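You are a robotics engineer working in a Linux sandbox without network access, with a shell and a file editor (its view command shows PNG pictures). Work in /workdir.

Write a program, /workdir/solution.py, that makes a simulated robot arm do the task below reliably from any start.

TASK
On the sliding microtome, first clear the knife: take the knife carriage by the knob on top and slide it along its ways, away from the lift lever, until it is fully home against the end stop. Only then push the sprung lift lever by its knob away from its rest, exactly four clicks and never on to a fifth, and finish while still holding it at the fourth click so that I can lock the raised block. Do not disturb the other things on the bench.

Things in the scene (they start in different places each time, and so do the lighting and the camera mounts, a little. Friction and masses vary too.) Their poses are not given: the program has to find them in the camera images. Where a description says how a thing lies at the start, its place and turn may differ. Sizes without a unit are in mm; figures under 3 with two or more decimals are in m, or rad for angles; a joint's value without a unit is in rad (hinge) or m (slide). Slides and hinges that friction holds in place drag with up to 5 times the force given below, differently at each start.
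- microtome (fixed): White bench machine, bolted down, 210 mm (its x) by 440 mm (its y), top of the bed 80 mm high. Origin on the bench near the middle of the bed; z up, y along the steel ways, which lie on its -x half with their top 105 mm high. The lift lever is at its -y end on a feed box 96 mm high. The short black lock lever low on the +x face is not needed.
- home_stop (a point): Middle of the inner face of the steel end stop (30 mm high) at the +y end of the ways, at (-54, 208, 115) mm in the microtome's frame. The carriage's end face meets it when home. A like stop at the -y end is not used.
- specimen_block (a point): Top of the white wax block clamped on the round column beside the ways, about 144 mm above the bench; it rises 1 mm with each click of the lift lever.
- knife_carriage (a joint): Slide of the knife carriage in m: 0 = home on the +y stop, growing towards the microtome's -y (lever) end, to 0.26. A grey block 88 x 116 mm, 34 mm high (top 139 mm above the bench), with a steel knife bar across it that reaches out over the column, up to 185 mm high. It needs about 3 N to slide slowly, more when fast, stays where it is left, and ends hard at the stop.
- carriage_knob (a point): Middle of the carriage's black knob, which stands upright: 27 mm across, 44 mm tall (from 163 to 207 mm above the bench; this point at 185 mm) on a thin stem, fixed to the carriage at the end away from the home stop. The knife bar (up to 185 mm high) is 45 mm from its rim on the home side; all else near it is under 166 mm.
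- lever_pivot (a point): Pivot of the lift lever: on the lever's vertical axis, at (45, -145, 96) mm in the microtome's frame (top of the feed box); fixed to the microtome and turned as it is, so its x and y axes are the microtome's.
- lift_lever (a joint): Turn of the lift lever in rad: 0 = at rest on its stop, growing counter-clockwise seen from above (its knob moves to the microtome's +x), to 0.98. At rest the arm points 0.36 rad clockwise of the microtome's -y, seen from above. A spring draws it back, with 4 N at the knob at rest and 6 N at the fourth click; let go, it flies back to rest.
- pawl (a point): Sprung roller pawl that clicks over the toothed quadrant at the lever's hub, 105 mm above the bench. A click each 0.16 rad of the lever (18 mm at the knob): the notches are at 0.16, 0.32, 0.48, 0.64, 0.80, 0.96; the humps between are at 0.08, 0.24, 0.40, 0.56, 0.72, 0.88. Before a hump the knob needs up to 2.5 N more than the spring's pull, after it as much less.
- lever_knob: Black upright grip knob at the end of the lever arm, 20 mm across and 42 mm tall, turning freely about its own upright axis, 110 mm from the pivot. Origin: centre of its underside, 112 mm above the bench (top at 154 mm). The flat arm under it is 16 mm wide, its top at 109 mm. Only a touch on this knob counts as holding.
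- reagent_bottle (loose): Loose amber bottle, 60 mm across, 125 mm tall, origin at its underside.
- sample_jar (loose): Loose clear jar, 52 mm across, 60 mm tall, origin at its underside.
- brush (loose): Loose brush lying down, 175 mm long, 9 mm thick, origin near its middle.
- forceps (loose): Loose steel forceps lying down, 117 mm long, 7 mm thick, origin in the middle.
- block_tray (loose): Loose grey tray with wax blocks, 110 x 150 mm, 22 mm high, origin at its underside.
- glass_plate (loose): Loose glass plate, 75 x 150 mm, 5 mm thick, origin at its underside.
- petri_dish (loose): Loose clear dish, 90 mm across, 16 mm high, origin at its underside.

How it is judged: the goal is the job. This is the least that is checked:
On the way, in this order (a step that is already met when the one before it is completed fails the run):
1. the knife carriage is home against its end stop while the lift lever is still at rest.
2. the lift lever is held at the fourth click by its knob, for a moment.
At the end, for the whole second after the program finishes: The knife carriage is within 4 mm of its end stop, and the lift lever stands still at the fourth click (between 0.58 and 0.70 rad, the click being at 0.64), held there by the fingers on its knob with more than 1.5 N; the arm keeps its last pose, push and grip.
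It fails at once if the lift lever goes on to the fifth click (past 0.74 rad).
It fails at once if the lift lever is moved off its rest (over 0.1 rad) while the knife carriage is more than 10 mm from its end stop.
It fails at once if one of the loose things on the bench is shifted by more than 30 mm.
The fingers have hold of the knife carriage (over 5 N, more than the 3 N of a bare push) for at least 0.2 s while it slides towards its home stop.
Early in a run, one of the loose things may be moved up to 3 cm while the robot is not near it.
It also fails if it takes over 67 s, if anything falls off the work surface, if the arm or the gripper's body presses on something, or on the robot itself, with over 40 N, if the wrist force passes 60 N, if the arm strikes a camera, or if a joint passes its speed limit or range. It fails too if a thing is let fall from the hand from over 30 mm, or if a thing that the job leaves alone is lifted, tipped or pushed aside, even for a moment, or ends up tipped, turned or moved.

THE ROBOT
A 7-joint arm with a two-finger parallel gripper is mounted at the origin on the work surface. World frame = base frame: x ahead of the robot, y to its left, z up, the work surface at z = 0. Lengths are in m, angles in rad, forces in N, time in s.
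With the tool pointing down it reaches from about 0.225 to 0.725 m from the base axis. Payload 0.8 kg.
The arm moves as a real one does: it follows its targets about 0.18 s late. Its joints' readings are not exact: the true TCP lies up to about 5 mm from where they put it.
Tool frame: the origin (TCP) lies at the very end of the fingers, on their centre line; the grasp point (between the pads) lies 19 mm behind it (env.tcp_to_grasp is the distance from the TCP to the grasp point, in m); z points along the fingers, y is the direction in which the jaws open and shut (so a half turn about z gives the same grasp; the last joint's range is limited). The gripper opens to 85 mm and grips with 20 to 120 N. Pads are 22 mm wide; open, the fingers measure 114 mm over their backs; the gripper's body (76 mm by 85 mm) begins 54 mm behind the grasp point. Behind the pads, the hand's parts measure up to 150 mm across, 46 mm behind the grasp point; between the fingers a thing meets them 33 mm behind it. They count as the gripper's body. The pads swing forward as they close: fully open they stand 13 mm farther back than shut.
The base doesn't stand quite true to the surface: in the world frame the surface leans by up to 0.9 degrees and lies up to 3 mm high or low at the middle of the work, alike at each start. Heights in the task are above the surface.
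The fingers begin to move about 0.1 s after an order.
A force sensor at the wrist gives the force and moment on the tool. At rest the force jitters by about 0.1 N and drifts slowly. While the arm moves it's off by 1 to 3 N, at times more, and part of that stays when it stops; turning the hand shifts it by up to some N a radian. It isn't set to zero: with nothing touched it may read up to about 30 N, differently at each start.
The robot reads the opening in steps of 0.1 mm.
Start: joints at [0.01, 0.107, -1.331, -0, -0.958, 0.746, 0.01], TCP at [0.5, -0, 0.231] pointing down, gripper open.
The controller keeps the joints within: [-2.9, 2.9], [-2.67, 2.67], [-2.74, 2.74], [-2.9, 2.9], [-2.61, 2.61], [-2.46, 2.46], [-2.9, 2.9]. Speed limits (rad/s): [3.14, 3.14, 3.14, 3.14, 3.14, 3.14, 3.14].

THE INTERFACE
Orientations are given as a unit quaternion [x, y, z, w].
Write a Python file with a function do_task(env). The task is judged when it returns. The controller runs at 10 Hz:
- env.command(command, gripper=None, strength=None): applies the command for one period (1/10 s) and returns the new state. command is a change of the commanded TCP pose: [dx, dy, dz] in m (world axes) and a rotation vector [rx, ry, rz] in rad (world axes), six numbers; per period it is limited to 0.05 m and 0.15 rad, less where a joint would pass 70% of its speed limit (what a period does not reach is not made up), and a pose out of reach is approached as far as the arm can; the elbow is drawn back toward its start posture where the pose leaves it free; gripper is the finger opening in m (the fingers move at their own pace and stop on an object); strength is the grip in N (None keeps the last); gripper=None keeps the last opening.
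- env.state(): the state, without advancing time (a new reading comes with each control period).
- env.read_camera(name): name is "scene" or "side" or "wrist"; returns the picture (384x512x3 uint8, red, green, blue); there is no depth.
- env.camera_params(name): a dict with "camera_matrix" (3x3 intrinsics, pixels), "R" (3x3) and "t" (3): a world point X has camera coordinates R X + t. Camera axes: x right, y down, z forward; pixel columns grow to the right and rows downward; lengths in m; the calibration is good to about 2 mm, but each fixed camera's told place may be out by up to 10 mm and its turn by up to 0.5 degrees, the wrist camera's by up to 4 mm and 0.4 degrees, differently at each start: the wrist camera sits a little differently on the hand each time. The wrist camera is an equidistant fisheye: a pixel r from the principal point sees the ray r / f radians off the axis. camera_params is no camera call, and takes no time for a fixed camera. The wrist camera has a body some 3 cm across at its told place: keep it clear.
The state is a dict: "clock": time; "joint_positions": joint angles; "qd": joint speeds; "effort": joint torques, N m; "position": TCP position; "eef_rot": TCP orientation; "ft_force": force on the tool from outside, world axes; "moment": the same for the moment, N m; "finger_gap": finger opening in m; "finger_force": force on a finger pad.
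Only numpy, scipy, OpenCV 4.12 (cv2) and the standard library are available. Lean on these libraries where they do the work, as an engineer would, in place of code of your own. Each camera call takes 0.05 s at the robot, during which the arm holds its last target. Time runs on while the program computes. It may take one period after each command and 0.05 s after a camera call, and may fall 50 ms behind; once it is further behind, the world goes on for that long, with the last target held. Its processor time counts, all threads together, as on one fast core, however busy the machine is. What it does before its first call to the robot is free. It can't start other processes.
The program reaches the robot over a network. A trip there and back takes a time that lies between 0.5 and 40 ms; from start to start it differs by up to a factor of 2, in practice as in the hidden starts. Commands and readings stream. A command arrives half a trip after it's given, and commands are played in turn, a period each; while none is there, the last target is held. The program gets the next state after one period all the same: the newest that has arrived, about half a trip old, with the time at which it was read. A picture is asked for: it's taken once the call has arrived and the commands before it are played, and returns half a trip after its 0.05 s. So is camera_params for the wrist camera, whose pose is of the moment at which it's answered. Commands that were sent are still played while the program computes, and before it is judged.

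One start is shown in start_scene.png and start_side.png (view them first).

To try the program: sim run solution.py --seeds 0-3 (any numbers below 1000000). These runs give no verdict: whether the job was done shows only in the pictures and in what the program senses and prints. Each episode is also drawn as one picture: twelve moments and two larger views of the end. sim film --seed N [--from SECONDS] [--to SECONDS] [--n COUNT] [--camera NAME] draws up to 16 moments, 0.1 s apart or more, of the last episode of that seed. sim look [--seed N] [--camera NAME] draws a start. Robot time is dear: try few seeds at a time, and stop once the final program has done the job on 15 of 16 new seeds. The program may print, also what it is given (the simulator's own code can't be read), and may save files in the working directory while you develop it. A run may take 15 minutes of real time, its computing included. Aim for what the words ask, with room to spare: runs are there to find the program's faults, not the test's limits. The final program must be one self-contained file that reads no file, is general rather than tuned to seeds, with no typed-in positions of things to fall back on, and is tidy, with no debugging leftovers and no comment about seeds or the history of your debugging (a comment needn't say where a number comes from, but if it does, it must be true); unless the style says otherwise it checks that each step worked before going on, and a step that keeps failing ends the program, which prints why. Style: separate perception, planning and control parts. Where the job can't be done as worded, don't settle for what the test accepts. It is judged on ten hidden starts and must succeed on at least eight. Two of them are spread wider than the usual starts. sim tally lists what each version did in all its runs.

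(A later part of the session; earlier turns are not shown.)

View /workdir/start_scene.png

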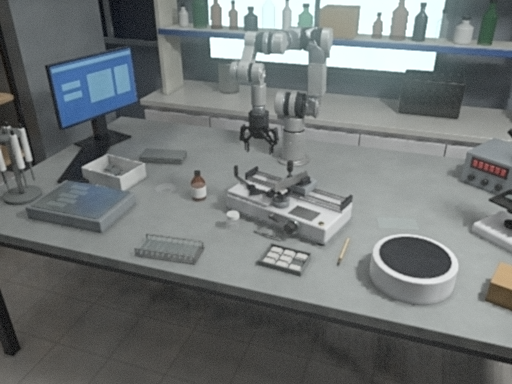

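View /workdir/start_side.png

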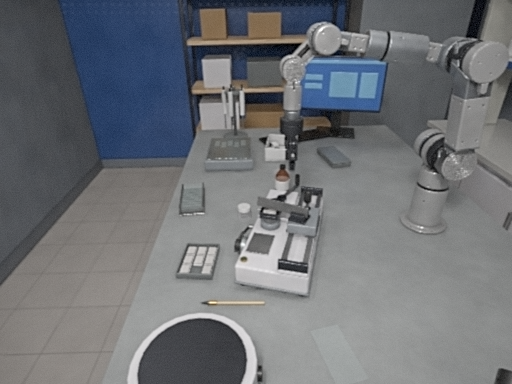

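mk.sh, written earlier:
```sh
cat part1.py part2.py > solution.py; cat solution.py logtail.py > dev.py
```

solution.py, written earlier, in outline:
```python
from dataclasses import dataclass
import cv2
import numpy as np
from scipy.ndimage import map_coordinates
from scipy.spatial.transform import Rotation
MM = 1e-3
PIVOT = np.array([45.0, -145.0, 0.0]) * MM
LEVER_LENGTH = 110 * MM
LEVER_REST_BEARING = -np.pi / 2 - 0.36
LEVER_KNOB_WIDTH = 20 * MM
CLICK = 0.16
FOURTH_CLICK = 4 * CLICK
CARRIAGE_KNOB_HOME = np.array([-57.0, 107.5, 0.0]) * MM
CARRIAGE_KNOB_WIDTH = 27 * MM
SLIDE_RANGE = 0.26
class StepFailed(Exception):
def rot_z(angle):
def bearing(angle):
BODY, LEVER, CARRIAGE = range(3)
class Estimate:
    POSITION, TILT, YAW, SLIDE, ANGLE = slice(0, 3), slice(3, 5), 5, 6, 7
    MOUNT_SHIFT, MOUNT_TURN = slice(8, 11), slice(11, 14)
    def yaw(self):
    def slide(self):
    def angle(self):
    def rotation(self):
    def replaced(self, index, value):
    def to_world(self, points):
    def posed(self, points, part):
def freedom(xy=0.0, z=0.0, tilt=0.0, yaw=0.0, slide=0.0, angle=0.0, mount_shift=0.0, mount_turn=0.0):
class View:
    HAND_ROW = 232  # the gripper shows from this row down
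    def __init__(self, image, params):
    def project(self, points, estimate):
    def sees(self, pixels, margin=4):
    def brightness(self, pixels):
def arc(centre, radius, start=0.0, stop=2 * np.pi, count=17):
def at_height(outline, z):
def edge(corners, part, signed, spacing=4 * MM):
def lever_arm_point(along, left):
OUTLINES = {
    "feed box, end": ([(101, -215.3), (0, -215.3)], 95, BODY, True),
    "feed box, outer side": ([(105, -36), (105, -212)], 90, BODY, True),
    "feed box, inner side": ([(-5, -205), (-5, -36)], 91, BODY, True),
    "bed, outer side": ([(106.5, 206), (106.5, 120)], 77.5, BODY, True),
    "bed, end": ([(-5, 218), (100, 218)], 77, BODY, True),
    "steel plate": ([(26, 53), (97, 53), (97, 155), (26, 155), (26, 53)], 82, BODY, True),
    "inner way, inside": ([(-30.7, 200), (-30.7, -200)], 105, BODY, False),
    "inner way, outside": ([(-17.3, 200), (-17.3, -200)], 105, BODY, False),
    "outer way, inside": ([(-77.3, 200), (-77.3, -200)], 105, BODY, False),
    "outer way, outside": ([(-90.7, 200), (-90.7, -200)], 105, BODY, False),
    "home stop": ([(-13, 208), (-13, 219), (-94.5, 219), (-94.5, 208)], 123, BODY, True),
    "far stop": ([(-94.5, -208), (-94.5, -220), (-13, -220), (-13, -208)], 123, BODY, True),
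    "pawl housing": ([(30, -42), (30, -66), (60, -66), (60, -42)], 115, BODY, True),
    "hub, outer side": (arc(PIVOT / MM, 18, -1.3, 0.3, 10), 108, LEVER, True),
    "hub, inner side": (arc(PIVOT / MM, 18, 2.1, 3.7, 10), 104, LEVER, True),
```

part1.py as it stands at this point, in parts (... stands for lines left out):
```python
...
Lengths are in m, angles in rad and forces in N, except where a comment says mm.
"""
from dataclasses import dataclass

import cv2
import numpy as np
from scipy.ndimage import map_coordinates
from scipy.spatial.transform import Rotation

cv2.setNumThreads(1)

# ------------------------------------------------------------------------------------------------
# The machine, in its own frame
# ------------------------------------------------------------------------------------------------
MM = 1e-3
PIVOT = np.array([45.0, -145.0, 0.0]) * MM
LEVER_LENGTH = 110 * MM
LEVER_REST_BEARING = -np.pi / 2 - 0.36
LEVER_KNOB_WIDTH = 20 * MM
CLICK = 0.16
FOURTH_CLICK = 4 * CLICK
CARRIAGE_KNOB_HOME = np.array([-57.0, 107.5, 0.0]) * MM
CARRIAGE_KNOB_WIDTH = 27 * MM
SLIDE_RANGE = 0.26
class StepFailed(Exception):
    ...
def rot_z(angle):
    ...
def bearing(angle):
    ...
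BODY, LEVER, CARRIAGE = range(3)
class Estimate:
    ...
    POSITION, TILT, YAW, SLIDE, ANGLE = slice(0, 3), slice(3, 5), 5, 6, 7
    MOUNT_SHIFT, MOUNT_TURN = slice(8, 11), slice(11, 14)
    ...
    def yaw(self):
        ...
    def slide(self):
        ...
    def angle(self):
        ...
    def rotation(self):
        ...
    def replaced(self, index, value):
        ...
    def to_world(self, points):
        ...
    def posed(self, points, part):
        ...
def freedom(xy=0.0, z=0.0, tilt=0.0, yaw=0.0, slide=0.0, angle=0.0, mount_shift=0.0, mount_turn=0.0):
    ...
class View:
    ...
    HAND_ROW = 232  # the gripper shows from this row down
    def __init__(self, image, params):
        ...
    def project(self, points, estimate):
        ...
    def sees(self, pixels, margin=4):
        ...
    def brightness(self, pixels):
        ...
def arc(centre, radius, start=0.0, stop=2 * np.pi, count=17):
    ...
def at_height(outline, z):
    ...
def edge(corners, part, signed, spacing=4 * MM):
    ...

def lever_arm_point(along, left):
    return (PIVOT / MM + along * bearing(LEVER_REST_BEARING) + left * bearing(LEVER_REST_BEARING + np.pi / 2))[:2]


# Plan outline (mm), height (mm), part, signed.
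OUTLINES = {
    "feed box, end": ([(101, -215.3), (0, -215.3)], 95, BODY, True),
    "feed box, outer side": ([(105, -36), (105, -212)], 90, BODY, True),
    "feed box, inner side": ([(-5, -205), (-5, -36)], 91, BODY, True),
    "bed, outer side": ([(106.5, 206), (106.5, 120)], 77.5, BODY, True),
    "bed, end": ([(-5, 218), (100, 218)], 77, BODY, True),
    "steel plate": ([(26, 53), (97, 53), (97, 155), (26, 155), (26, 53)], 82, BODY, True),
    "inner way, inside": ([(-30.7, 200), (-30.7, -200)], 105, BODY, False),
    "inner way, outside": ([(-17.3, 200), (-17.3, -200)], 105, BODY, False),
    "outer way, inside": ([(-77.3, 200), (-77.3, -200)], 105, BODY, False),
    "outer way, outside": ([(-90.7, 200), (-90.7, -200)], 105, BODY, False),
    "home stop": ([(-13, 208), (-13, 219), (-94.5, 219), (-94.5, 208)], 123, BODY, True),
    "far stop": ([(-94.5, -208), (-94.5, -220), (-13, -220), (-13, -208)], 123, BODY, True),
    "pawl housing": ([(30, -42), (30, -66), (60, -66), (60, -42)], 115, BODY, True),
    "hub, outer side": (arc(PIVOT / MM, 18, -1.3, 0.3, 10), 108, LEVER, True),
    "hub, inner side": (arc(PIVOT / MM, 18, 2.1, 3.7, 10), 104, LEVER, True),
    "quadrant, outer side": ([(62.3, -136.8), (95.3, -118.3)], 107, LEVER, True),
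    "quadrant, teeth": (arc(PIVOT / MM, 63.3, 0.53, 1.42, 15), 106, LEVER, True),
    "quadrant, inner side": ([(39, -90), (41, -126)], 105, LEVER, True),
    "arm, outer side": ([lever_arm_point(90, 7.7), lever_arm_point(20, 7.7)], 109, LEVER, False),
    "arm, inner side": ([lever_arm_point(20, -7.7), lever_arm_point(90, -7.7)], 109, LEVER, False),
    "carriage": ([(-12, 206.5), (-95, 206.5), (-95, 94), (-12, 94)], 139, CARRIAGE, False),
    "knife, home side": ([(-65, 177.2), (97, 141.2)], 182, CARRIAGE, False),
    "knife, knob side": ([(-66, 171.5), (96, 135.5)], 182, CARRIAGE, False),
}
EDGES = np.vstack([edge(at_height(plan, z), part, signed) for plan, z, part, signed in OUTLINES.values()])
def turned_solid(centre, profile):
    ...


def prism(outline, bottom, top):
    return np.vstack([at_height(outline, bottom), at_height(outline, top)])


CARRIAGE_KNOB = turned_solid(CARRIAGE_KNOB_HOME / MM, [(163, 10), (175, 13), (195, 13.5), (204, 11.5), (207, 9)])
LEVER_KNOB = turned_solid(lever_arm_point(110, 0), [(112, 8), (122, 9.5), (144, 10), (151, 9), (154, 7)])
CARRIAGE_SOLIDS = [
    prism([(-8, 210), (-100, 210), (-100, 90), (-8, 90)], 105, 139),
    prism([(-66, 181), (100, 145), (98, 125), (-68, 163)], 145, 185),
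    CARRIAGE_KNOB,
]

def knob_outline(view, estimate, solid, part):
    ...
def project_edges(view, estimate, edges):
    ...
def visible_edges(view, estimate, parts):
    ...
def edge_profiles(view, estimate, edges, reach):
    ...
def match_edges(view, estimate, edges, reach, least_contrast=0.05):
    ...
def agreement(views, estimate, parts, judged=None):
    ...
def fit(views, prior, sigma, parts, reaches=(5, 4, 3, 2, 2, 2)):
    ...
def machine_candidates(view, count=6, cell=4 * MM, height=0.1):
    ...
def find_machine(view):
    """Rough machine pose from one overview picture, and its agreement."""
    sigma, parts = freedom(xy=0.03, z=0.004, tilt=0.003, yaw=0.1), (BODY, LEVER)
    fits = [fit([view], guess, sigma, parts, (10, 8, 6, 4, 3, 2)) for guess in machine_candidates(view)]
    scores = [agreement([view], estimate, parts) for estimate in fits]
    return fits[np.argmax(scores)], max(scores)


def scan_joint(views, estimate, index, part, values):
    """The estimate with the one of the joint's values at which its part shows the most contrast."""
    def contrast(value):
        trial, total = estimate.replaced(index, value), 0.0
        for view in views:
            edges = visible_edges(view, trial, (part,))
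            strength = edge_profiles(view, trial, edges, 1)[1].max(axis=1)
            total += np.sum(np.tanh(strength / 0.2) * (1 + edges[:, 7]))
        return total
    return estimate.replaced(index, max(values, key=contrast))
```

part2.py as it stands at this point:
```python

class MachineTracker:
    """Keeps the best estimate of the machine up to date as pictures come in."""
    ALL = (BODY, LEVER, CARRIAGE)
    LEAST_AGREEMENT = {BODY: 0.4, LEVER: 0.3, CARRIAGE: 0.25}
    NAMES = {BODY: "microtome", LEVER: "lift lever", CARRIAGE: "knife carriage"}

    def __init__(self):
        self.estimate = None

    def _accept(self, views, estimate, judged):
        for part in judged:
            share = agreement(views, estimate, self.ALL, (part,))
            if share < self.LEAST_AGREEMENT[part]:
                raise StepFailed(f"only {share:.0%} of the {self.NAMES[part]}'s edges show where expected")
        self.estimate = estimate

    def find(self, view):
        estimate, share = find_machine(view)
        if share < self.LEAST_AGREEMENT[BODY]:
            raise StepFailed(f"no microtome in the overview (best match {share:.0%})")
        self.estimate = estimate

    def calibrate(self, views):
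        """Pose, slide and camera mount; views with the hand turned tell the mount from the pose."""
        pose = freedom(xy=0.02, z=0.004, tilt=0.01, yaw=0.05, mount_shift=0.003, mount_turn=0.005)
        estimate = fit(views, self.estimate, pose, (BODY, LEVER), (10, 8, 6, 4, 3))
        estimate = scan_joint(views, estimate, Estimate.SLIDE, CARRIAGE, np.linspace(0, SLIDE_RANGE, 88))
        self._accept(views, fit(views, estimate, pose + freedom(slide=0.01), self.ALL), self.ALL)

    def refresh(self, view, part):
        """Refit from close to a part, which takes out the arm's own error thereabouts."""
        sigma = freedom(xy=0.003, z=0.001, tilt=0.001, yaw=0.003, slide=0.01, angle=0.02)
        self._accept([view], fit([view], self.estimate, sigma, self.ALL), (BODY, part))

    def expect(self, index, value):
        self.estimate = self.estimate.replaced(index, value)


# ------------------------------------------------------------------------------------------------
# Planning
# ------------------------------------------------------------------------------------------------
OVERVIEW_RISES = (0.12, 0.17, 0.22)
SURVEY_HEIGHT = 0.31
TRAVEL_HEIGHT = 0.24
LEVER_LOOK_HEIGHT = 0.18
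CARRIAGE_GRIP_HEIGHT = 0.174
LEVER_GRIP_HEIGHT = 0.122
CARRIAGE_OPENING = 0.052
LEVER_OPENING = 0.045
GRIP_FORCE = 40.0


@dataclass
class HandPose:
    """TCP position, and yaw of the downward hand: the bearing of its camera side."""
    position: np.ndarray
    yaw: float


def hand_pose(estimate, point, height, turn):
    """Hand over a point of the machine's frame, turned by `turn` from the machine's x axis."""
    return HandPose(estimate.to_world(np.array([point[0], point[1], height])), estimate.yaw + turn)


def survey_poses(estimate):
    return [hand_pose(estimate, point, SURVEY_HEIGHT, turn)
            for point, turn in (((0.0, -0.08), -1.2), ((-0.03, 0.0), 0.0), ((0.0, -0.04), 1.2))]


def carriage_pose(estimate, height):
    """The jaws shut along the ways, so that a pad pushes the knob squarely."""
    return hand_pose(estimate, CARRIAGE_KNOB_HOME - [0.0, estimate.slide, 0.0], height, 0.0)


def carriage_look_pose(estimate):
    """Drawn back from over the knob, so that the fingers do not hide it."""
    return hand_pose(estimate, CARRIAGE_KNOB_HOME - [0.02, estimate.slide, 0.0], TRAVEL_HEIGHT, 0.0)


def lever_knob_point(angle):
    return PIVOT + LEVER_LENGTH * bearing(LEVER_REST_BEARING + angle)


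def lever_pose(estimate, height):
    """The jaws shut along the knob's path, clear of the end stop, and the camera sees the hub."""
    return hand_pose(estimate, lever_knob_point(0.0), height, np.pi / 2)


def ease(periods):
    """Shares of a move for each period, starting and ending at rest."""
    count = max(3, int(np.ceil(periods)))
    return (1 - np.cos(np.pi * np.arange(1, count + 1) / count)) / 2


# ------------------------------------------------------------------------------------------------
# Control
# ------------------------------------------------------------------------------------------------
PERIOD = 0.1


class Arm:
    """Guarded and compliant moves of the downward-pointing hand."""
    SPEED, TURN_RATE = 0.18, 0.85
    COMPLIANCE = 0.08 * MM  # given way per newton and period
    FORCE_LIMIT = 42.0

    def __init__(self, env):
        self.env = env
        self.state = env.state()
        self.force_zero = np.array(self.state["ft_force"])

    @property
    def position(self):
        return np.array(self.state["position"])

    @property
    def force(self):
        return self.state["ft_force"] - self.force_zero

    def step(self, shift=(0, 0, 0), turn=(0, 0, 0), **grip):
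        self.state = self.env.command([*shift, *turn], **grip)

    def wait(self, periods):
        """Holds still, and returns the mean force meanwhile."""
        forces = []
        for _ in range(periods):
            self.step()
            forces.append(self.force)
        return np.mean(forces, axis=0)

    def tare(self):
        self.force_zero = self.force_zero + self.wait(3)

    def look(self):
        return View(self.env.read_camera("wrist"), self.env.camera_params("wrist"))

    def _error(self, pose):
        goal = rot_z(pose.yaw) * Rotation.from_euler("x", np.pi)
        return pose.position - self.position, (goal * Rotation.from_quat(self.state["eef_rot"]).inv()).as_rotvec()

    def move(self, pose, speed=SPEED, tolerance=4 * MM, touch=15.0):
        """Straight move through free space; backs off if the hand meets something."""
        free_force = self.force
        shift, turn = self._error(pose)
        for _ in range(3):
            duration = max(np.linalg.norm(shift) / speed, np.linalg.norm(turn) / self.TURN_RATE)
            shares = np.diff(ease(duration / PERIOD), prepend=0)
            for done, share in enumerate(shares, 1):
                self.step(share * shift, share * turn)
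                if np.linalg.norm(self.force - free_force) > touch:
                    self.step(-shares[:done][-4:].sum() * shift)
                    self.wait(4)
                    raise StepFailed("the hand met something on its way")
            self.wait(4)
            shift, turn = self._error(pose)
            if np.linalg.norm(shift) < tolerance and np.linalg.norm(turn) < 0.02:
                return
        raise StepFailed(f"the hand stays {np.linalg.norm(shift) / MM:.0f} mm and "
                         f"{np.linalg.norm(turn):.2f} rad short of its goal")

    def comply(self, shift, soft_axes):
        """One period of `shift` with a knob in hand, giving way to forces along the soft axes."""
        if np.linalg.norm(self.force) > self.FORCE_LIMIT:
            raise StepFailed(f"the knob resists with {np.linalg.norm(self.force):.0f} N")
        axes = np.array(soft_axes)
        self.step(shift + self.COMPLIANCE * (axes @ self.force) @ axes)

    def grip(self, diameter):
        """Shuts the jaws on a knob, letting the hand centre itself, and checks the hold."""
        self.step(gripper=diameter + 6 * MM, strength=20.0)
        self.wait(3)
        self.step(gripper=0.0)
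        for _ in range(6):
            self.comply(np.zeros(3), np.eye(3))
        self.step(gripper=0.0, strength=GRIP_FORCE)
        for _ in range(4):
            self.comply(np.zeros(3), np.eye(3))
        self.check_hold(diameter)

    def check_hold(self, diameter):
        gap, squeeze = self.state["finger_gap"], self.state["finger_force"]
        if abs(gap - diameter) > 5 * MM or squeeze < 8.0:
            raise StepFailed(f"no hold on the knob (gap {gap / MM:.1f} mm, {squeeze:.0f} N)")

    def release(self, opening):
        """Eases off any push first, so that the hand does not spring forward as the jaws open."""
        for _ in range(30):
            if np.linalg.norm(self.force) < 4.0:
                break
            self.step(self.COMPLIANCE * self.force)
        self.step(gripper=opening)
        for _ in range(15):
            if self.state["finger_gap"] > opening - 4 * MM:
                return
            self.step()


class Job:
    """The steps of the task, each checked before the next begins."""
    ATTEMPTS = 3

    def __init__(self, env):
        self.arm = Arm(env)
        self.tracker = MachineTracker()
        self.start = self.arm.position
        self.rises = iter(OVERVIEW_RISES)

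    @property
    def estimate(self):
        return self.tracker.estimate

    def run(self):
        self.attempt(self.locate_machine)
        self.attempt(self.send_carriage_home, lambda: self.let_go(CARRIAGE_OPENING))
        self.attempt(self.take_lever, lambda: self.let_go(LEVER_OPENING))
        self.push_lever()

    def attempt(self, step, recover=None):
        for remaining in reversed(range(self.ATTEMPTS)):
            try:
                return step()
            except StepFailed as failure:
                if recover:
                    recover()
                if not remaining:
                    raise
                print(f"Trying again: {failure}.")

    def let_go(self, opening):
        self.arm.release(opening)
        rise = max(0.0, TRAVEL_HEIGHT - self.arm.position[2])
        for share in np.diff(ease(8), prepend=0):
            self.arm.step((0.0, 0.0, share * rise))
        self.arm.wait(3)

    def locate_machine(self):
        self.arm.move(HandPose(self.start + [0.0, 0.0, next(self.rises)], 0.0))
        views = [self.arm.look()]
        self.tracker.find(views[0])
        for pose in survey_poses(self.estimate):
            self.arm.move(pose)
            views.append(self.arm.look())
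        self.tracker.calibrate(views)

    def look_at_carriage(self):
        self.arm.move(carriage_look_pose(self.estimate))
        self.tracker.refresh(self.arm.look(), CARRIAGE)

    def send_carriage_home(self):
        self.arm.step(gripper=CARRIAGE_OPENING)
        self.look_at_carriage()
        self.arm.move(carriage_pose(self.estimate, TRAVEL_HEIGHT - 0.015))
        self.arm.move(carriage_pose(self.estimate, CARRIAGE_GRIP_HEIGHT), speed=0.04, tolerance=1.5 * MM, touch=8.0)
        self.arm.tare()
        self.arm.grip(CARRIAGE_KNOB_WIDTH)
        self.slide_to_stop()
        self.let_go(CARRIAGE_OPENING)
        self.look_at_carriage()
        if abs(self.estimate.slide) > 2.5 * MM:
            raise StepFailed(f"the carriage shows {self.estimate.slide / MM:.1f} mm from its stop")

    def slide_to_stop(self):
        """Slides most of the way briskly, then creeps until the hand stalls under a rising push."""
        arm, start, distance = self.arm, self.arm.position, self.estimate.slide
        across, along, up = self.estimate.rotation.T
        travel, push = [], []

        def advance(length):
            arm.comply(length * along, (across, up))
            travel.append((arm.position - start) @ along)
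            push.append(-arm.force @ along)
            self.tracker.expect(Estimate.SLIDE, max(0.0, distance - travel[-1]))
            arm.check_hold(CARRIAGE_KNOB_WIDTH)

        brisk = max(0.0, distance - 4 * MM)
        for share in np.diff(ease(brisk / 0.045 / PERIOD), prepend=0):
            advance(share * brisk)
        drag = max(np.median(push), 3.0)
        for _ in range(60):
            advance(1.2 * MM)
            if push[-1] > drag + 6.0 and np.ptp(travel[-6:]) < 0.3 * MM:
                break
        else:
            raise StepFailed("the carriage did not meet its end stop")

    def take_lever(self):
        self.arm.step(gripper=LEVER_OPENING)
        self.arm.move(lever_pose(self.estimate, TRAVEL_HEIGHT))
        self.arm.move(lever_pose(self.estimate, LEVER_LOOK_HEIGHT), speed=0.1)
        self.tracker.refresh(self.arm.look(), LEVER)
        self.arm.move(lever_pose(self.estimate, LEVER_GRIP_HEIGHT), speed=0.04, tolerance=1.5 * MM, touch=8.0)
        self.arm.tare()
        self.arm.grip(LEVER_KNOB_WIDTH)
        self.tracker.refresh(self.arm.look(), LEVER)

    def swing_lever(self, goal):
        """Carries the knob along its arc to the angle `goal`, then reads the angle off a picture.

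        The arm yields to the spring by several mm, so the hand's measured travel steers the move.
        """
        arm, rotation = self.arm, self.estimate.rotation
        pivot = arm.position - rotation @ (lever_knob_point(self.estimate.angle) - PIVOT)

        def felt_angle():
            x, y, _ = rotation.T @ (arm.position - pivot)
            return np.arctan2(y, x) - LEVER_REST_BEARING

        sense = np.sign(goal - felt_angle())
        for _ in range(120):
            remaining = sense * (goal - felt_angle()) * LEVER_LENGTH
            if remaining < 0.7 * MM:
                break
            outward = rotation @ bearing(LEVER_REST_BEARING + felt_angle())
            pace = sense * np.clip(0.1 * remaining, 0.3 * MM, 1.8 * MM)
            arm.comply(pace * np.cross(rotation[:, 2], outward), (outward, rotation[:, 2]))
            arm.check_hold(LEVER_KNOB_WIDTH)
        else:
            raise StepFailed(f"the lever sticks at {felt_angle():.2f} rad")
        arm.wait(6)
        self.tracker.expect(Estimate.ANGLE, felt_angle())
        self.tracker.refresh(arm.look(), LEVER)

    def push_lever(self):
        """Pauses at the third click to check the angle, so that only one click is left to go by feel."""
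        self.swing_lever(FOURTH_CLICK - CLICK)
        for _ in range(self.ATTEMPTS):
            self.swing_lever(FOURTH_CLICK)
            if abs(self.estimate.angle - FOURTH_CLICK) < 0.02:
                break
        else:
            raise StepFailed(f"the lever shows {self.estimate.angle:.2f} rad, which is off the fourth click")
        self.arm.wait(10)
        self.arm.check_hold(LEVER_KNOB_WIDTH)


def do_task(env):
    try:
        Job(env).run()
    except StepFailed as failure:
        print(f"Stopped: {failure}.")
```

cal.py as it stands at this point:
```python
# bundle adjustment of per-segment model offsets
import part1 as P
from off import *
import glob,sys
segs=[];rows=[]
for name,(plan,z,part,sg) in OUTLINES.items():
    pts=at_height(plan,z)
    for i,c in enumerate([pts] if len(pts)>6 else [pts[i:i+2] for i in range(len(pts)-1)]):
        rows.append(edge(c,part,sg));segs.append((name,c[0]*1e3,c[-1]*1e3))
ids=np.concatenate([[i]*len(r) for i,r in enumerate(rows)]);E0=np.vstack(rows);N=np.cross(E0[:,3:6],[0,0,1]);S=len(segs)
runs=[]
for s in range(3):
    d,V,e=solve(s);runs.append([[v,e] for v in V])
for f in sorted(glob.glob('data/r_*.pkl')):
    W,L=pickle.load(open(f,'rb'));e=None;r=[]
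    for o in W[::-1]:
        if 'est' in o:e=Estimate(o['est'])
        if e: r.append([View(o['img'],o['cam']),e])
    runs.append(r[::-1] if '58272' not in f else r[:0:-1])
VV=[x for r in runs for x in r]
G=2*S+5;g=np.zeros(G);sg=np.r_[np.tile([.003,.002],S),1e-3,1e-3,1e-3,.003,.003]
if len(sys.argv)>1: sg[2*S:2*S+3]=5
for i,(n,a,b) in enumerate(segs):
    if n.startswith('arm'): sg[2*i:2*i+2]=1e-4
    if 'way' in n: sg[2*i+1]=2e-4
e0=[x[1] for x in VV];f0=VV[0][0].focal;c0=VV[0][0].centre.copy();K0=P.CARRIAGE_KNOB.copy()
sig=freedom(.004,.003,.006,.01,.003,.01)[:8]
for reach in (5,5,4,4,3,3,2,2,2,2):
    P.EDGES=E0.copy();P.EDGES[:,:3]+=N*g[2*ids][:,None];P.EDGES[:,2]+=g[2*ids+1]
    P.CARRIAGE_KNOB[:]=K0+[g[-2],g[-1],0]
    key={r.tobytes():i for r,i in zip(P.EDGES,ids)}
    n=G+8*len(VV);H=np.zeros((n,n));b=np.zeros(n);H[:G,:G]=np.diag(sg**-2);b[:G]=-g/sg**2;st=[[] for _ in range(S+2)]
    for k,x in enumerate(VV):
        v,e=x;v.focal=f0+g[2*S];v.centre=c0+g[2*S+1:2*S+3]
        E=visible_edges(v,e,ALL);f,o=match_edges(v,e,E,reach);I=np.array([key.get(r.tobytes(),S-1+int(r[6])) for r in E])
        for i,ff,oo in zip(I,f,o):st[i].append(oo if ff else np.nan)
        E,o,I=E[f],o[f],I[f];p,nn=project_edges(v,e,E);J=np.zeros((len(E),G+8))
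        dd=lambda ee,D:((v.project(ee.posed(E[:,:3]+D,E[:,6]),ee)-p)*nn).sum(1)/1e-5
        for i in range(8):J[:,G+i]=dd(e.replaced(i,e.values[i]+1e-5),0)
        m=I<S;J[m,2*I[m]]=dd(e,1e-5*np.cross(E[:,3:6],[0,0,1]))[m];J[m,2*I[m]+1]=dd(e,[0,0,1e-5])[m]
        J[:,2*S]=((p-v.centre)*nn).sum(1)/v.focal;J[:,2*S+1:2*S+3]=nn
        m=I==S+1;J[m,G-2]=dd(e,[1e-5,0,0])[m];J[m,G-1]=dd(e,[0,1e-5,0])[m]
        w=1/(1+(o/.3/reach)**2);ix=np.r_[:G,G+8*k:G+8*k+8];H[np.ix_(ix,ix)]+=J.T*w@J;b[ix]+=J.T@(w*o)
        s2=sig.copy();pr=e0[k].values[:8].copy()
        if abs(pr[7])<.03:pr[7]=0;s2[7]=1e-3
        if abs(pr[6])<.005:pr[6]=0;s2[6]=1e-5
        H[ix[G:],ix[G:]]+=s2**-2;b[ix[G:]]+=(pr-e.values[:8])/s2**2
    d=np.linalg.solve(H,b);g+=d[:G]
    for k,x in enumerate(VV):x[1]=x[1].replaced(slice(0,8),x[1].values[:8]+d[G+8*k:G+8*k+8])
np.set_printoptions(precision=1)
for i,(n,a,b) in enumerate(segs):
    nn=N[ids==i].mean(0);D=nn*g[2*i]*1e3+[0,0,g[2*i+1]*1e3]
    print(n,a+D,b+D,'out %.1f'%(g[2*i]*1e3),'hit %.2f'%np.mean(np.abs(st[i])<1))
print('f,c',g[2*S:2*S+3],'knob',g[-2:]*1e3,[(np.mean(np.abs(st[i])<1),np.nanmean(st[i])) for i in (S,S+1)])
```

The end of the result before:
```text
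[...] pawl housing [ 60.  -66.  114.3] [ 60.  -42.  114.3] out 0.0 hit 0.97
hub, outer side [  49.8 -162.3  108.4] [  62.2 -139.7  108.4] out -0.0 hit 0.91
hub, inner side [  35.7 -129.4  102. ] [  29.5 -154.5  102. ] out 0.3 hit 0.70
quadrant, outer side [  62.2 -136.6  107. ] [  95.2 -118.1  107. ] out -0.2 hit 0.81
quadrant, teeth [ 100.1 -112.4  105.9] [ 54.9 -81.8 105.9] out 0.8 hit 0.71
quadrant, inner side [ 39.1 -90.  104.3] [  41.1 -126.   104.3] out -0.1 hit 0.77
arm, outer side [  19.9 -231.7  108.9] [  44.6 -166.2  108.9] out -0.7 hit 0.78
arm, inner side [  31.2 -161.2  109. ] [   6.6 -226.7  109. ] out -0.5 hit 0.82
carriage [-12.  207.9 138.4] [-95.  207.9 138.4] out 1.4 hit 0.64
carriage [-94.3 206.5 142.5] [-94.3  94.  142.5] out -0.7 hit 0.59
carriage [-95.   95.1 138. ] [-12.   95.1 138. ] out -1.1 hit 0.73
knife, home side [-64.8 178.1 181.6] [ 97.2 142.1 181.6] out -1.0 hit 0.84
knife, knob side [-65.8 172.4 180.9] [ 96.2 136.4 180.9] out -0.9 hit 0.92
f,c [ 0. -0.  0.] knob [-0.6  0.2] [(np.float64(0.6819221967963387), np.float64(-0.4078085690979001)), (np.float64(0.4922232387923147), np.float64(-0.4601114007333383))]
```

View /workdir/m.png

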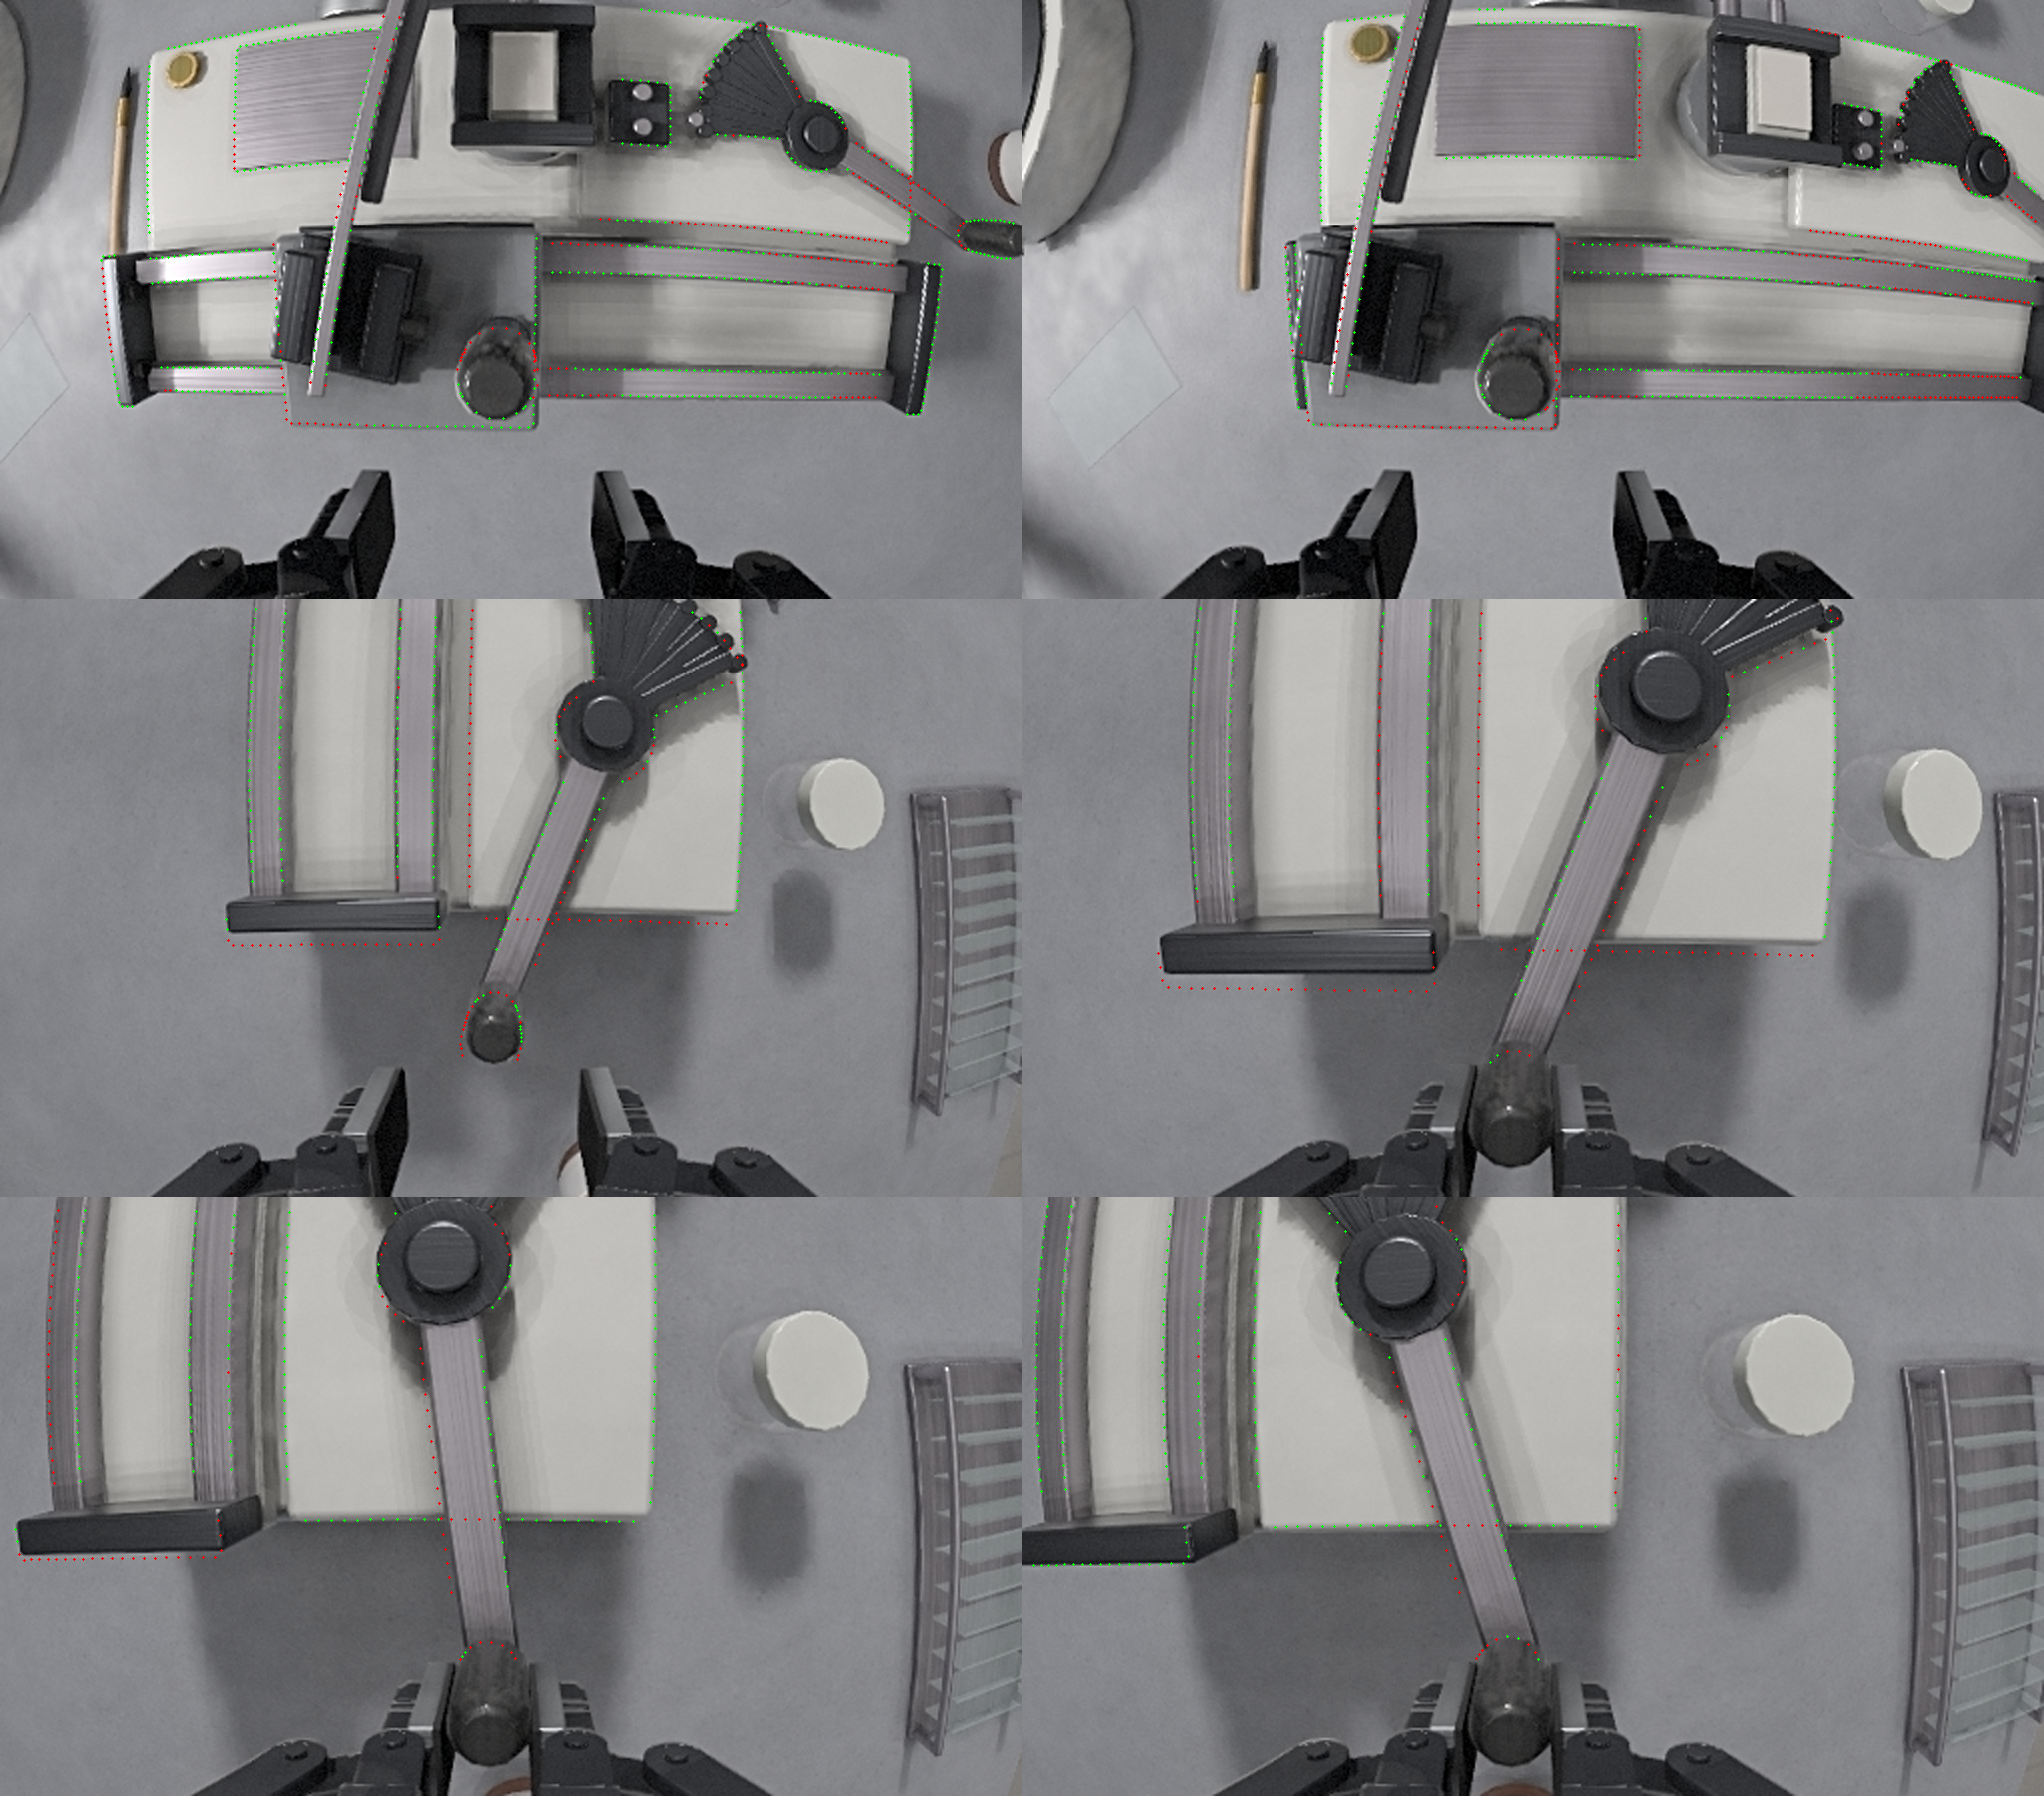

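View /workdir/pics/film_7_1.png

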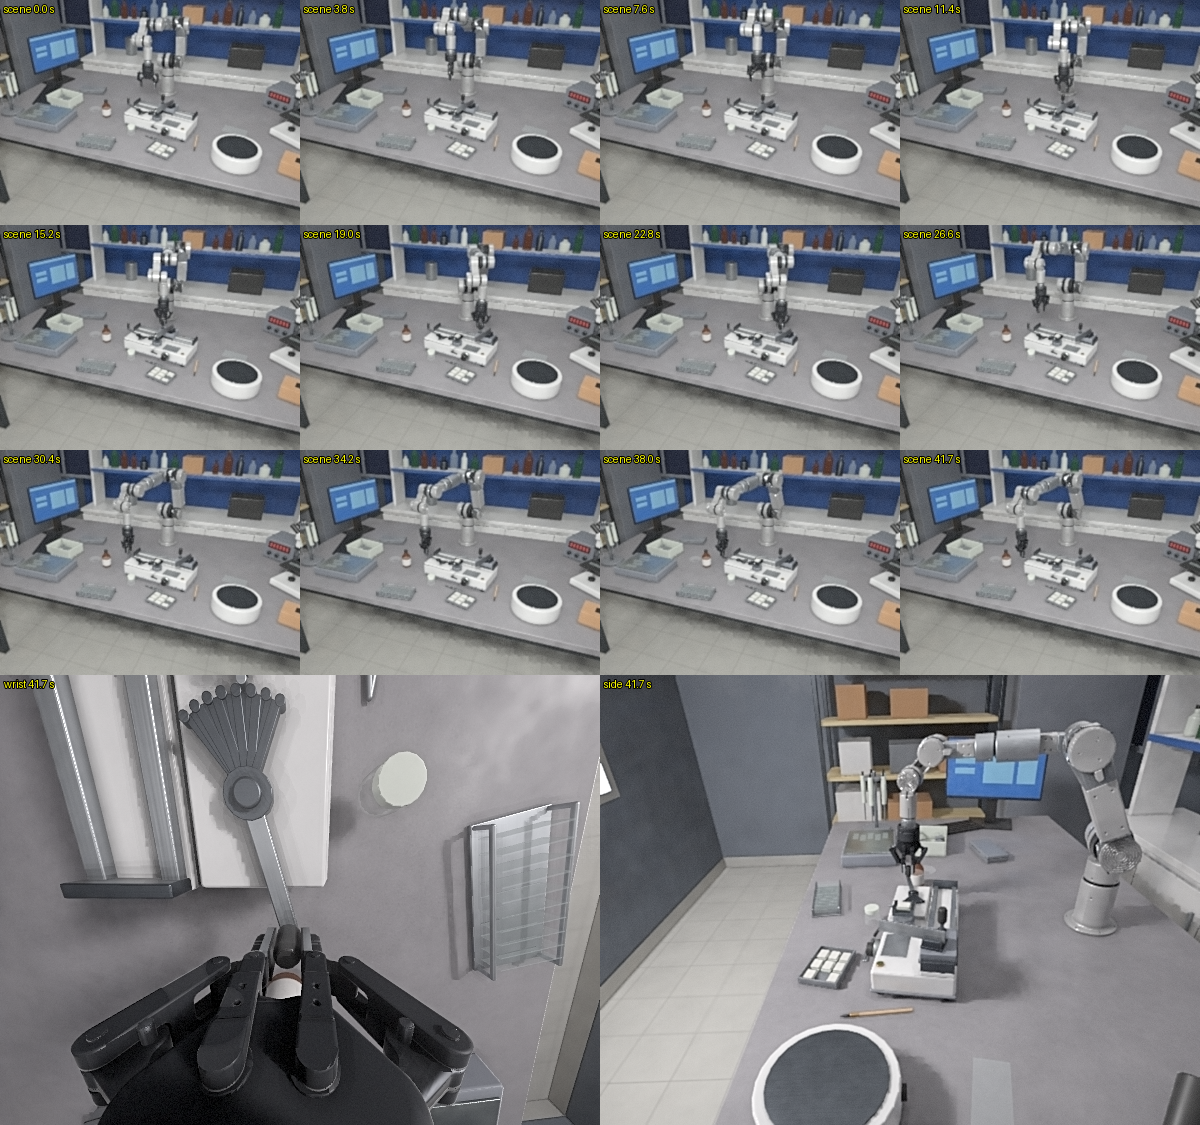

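```bash
cd /workdir; python3 - <<'E'
s=open('part1.py').read()
a=s.index("def scan_joint")
s=s[:a]+'''def scan(views, estimate, index, candidates, parts, reach=1):
    """The estimate with the candidate for its value `index` at which the parts show the most contrast."""
    def contrast(candidate):
        trial, total = estimate.replaced(index, candidate), 0.0
        for view in views:
            edges = visible_edges(view, trial, parts)
            strength = edge_profiles(view, trial, edges, reach)[1].max(axis=1)
            total += np.sum(np.tanh(strength / 0.2) * (1 + edges[:, 7]))
        return total
    return estimate.replaced(index, max(candidates, key=contrast))

'''
s=s.replace("from scipy.spatial","from scipy.signal import find_peaks\nfrom scipy.spatial")
s=s.replace("[(101, -215.3), (0, -215.3)]","[(101, -215), (0, -215)]").replace("[(-5, -205), (-5, -36)], 91","[(-4.2, -205), (-4.2, -36)], 94").replace("7.7","7.4")
s=s.replace("[(112, 8), (122, 9.5), (144, 10), (151, 9), (154, 7)]","[(112, 8), (122, 9.2), (144, 9.6), (151, 8.6), (154, 6.6)]")
open('part1.py','w').write(s)

s=open('part2.py').read()
s=s.replace("scan_joint(views, estimate, Estimate.SLIDE, CARRIAGE, np.linspace(0, SLIDE_RANGE, 88))","scan(views, estimate, Estimate.SLIDE, np.linspace(0, SLIDE_RANGE, 88), (CARRIAGE,))")
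a=s.index("        sigma = freedom(xy=0.003");b=s.index("    def expect")
s=s[:a]+'''        steps = np.arange(-8, 9, 2) * MM
        places = [self.estimate.values[Estimate.POSITION] + (x, y, 0.0) for x in steps for y in steps]
        estimate = scan([view], self.estimate, Estimate.POSITION, places, (BODY, LEVER), reach=2)
        if part == CARRIAGE:
            estimate = scan([view], estimate, Estimate.SLIDE, estimate.slide + np.arange(-15, 16) * MM, (part,))
        joint = freedom(slide=0.005) if part == CARRIAGE else freedom(angle=0.02)
        sigma = freedom(xy=0.003, z=0.001, tilt=0.001, yaw=0.003) + joint
        self._accept([view], fit([view], estimate, sigma, self.ALL), (BODY, part))

'''+s[b:]
s=s.replace('''        self.force_zero = np.array(self.state["ft_force"])
''','''        self.force_zero = np.array(self.state["ft_force"])
        self.unloaded_position = self.position  # where the commands would put the hand if it were free
''')
s=s.replace('''**grip)

    def wait''','''**grip)
        self.unloaded_position += shift

    def wait''')
s=s.replace('''        self.force_zero = self.force_zero + self.wait(3)
''','''        """Takes the present force and position as those of the free hand."""
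        self.force_zero = self.force_zero + self.wait(3)
        self.unloaded_position = self.position
''')
s=s.replace('''        for _ in range(30):
            if np.linalg.norm(self.force) < 4.0:
                break
            self.step(self.COMPLIANCE * self.force)
''','''        self.shift_by(self.position - self.unloaded_position, 6)
''')
s=s.replace('''    def comply(''','''    def shift_by(self, shift, periods):
        for share in np.diff(ease(periods), prepend=0):
            self.step(share * shift)
        self.wait(3)

    def comply(''')
s=s.replace('''        for share in np.diff(ease(8), prepend=0):
            self.arm.step((0.0, 0.0, share * rise))
        self.arm.wait(3)
''','''        self.arm.shift_by(np.array([0.0, 0.0, rise]), 8)
''')
# ease() returns the per-period shares directly
import re
s=re.sub(r"np\.diff\((ease\(.*\)), prepend=0\)",r"\1",s)
s=s.replace("return (1 - np.cos(np.pi * np.arange(1, count + 1) / count)) / 2","return -np.diff(np.cos(np.linspace(0, np.pi, count + 1))) / 2")
s=s.replace('''        self.rises = iter(OVERVIEW_RISES)
''','''        self.rises = iter(OVERVIEW_RISES)
        self.lever_push = []
''')
a=s.index("            pace = sense");b=s.index("def do_task")
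s=s[:a]+'''            onward = np.cross(rotation[:, 2], outward)
            arm.comply(sense * np.clip(0.1 * remaining, 0.3 * MM, 1.8 * MM) * onward, (outward, rotation[:, 2]))
            arm.check_hold(LEVER_KNOB_WIDTH)
            self.lever_push.append(-arm.force @ onward)
        else:
            raise StepFailed(f"the lever sticks at {felt_angle():.2f} rad")
        arm.wait(6)
        self.confirm_angle(felt_angle())

    def clicks_felt(self):
        """The push rises before each hump of the pawl and drops after it."""
        return len(find_peaks(self.lever_push, prominence=2.0, distance=5)[0])

    def confirm_angle(self, angle):
        """Checks the angle from the hand's travel on a picture or, if that is unclear, by the clicks felt."""
        self.tracker.expect(Estimate.ANGLE, angle)
        try:
            self.tracker.refresh(self.arm.look(), LEVER)
            if abs(self.estimate.angle - angle) > CLICK / 4:
                raise StepFailed(f"the lever shows {self.estimate.angle:.2f} rad but was moved to {angle:.2f}")
        except StepFailed as failure:
            if self.clicks_felt() != round(angle / CLICK):
                raise
            print(f"Going by the clicks felt: {failure}.")
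            self.tracker.expect(Estimate.ANGLE, angle)

    def push_to_click(self, goal):
        self.swing_lever(goal)
        if abs(self.estimate.angle - goal) > 0.025:
            raise StepFailed(f"the lever stands at {self.estimate.angle:.2f} rad instead of {goal:.2f}")

    def push_lever(self):
        """Pauses at the third click to check the angle, so that the last move is a short one."""
        self.attempt(lambda: self.push_to_click(FOURTH_CLICK - CLICK))
        self.attempt(lambda: self.push_to_click(FOURTH_CLICK))
        self.arm.wait(12)
        self.arm.check_hold(LEVER_KNOB_WIDTH)
        print(f"The carriage is home and the lever is held at {self.estimate.angle:.3f} rad "
              f"({self.clicks_felt()} clicks felt).")


'''+s[b:]
s=s.replace("remaining < 0.7 * MM","remaining < 1.0 * MM").replace(", then reads the angle off a picture.",", and confirms where the lever stands.")
open('part2.py','w').write(s)
E
sh mk.sh; cat > rep.py <<'E'
from solution import *
import glob,pickle,time,sys
np.set_printoptions(precision=1,suppress=True,linewidth=170,floatmode='fixed')
rng=np.random.default_rng(0)
for f in sys.argv[1:] or sorted(glob.glob('data/r_*.pkl')):
    W,L=pickle.load(open(f,'rb'));print(f)
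    for i,o in enumerate(W[4:]):
        v=View(o['img'],o['cam']);part=CARRIAGE if i<2 else LEVER;R=[];t=time.time()
        for k in range(6):
            T=MachineTracker();x=o['est'].copy();x[:2]+=rng.uniform(-.004,.004,2);x[2]+=rng.uniform(-.002,.002)
            if part==CARRIAGE:x[6]+=rng.uniform(-.008,.008)
            else:x[7]+=rng.uniform(-.025,.025)
            T.estimate=Estimate(x)
            try:T.refresh(v,part)
            except StepFailed as e: print(e);continue
            R.append(np.r_[T.estimate.values[[0,1,2,5,6,7]]*1e3,[100*agreement([v],T.estimate,T.ALL,(p,)) for p in(0,part)]])
        if R:print(i,np.mean(R,0),np.ptp(R,axis=0),'%.2f'%((time.time()-t)/6))
E
python3 rep.py
```

```text
data/r_182310.pkl
0 [ 544.1   -6.8   -2.5 -194.0  155.3    2.1   85.7   71.8] [0.0 0.1 0.2 0.0 0.1 0.0 1.0 1.2] 0.22
1 [ 545.1   -8.0   -2.1 -194.1   -0.2  -11.6   81.2   70.8] [0.0 0.2 0.4 0.5 0.0 0.0 2.4 5.9] 0.22
2 [ 545.3   -4.8   -2.6 -191.0   -0.2   -1.5   90.0   67.6] [ 0.1  0.1  0.4  0.7  0.0 17.7  2.3 13.6] 0.15
3 [ 545.5   -4.3   -1.0 -188.8   -0.2   -7.2   79.5   70.0] [ 0.3  0.5  2.2  3.9  0.0 12.9 18.4 13.9] 0.14
4 [ 545.6   -3.9    1.3 -189.9   -0.2  493.6   77.6   64.7] [ 0.3  0.1  0.4  0.3  0.0 25.2  2.1 13.5] 0.14
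5 [ 547.1   -4.4    3.1 -190.7   -0.2  640.7   90.2   63.2] [ 0.8  2.0  0.1  2.1  0.0 20.6  9.0  2.3] 0.15
data/r_58272.pkl
0 [ 538.3  -26.4   -0.4 -289.9  178.1   -1.1   89.3   61.6] [0.0 0.0 0.2 0.1 0.0 0.0 0.5 0.6] 0.25
1 [ 539.3  -27.6   -1.0 -292.6   -0.7   -1.2   83.3   63.6] [0.1 0.1 0.4 0.4 0.1 0.0 1.6 1.8] 0.23
2 [ 541.4  -25.8    0.8 -286.7    2.4   13.7   60.4   61.4] [ 0.7  0.3  1.9  0.9  0.0  7.9 15.5 19.1] 0.14
only 27% of the lift lever's edges show where expected
3 [ 541.7  -26.5    0.9 -287.0    2.4    8.1   66.8   48.7] [ 1.1  1.3  0.9  7.6  0.0 28.8 19.1 37.7] 0.14
only 29% of the lift lever's edges show where expected
only 27% of the lift lever's edges show where expected
only 28% of the lift lever's edges show where expected
4 [ 541.3  -26.0    1.3 -283.9    2.4    9.0   73.2   40.0] [ 0.9  0.8  0.7  3.1  0.0 10.3  8.8  7.1] 0.14
only 26% of the lift lever's edges show where expected
only 23% of the lift lever's edges show where expected
only 24% of the lift lever's edges show where expected
only 23% of the lift lever's edges show where expected
only 23% of the lift lever's edges show where expected
5 [ 541.0  -25.7    1.9 -283.6    2.4  123.7   80.1   44.6] [0.0 0.0 0.0 0.0 0.0 0.0 0.0 0.0] 0.14
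data/r_782027.pkl
0 [ 567.4   71.5   -1.5 -103.2   99.7   -4.0   83.2   60.7] [ 0.0  0.1  0.2  0.3  0.5  0.0  0.9 11.9] 0.22
1 [ 567.7   70.9   -0.2 -100.7   -0.7   -8.2   70.4   48.4] [ 0.2  0.4  0.8  0.8  0.6  0.0  3.4 14.3] 0.21
2 [ 567.8   75.3   -1.1 -101.8   -0.5    0.4   92.9   62.9] [ 0.1  0.1  0.3  0.3  0.0 17.5  2.3  9.2] 0.14
3 [ 568.3   75.6   -0.4 -102.0   -0.5   -6.3   86.3   66.3] [ 0.1  0.1  0.1  0.5  0.0 18.6  9.7 10.2] 0.14
4 [ 568.1   75.7   -0.3 -101.9   -0.5  485.3   72.6   62.9] [ 0.1  0.4  1.8  0.8  0.0 22.6  8.6 12.5] 0.14
5 [ 568.9   76.2    2.0 -102.2   -0.5  647.4   80.3   57.0] [ 1.9  0.3  1.9  0.3  0.0 24.2  4.9 16.7] 0.13
data/r_860122.pkl
0 [ 549.3  102.7   -2.6 -173.2  123.7   -1.6   76.4   66.9] [0.1 0.0 0.1 0.7 0.2 0.0 3.0 1.2] 0.22
1 [ 549.4  102.7   -1.4 -172.1   -0.1   -1.6   76.1   72.6] [0.1 0.0 0.1 0.2 0.0 0.0 1.6 1.6] 0.21
2 [ 550.1  105.3   -4.5 -172.7   -0.2   -0.1   68.8   70.3] [0.1 0.1 0.3 0.2 0.0 1.0 0.9 1.8] 0.15
3 [ 550.3  105.9   -4.0 -170.4   -0.2    4.4   65.1   67.6] [0.2 0.1 0.3 0.4 0.0 3.7 4.6 5.7] 0.14
4 [ 550.3  106.4   -2.9 -171.6   -0.2  493.0   79.9   57.5] [ 0.1  0.4  1.5  0.9  0.0  3.4 10.6 20.0] 0.15
5 [ 551.4  106.3   -0.6 -171.6   -0.2  633.3   73.4   52.3] [ 1.5  2.0  1.5  1.6  0.0 17.1 30.3 15.2] 0.14
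```

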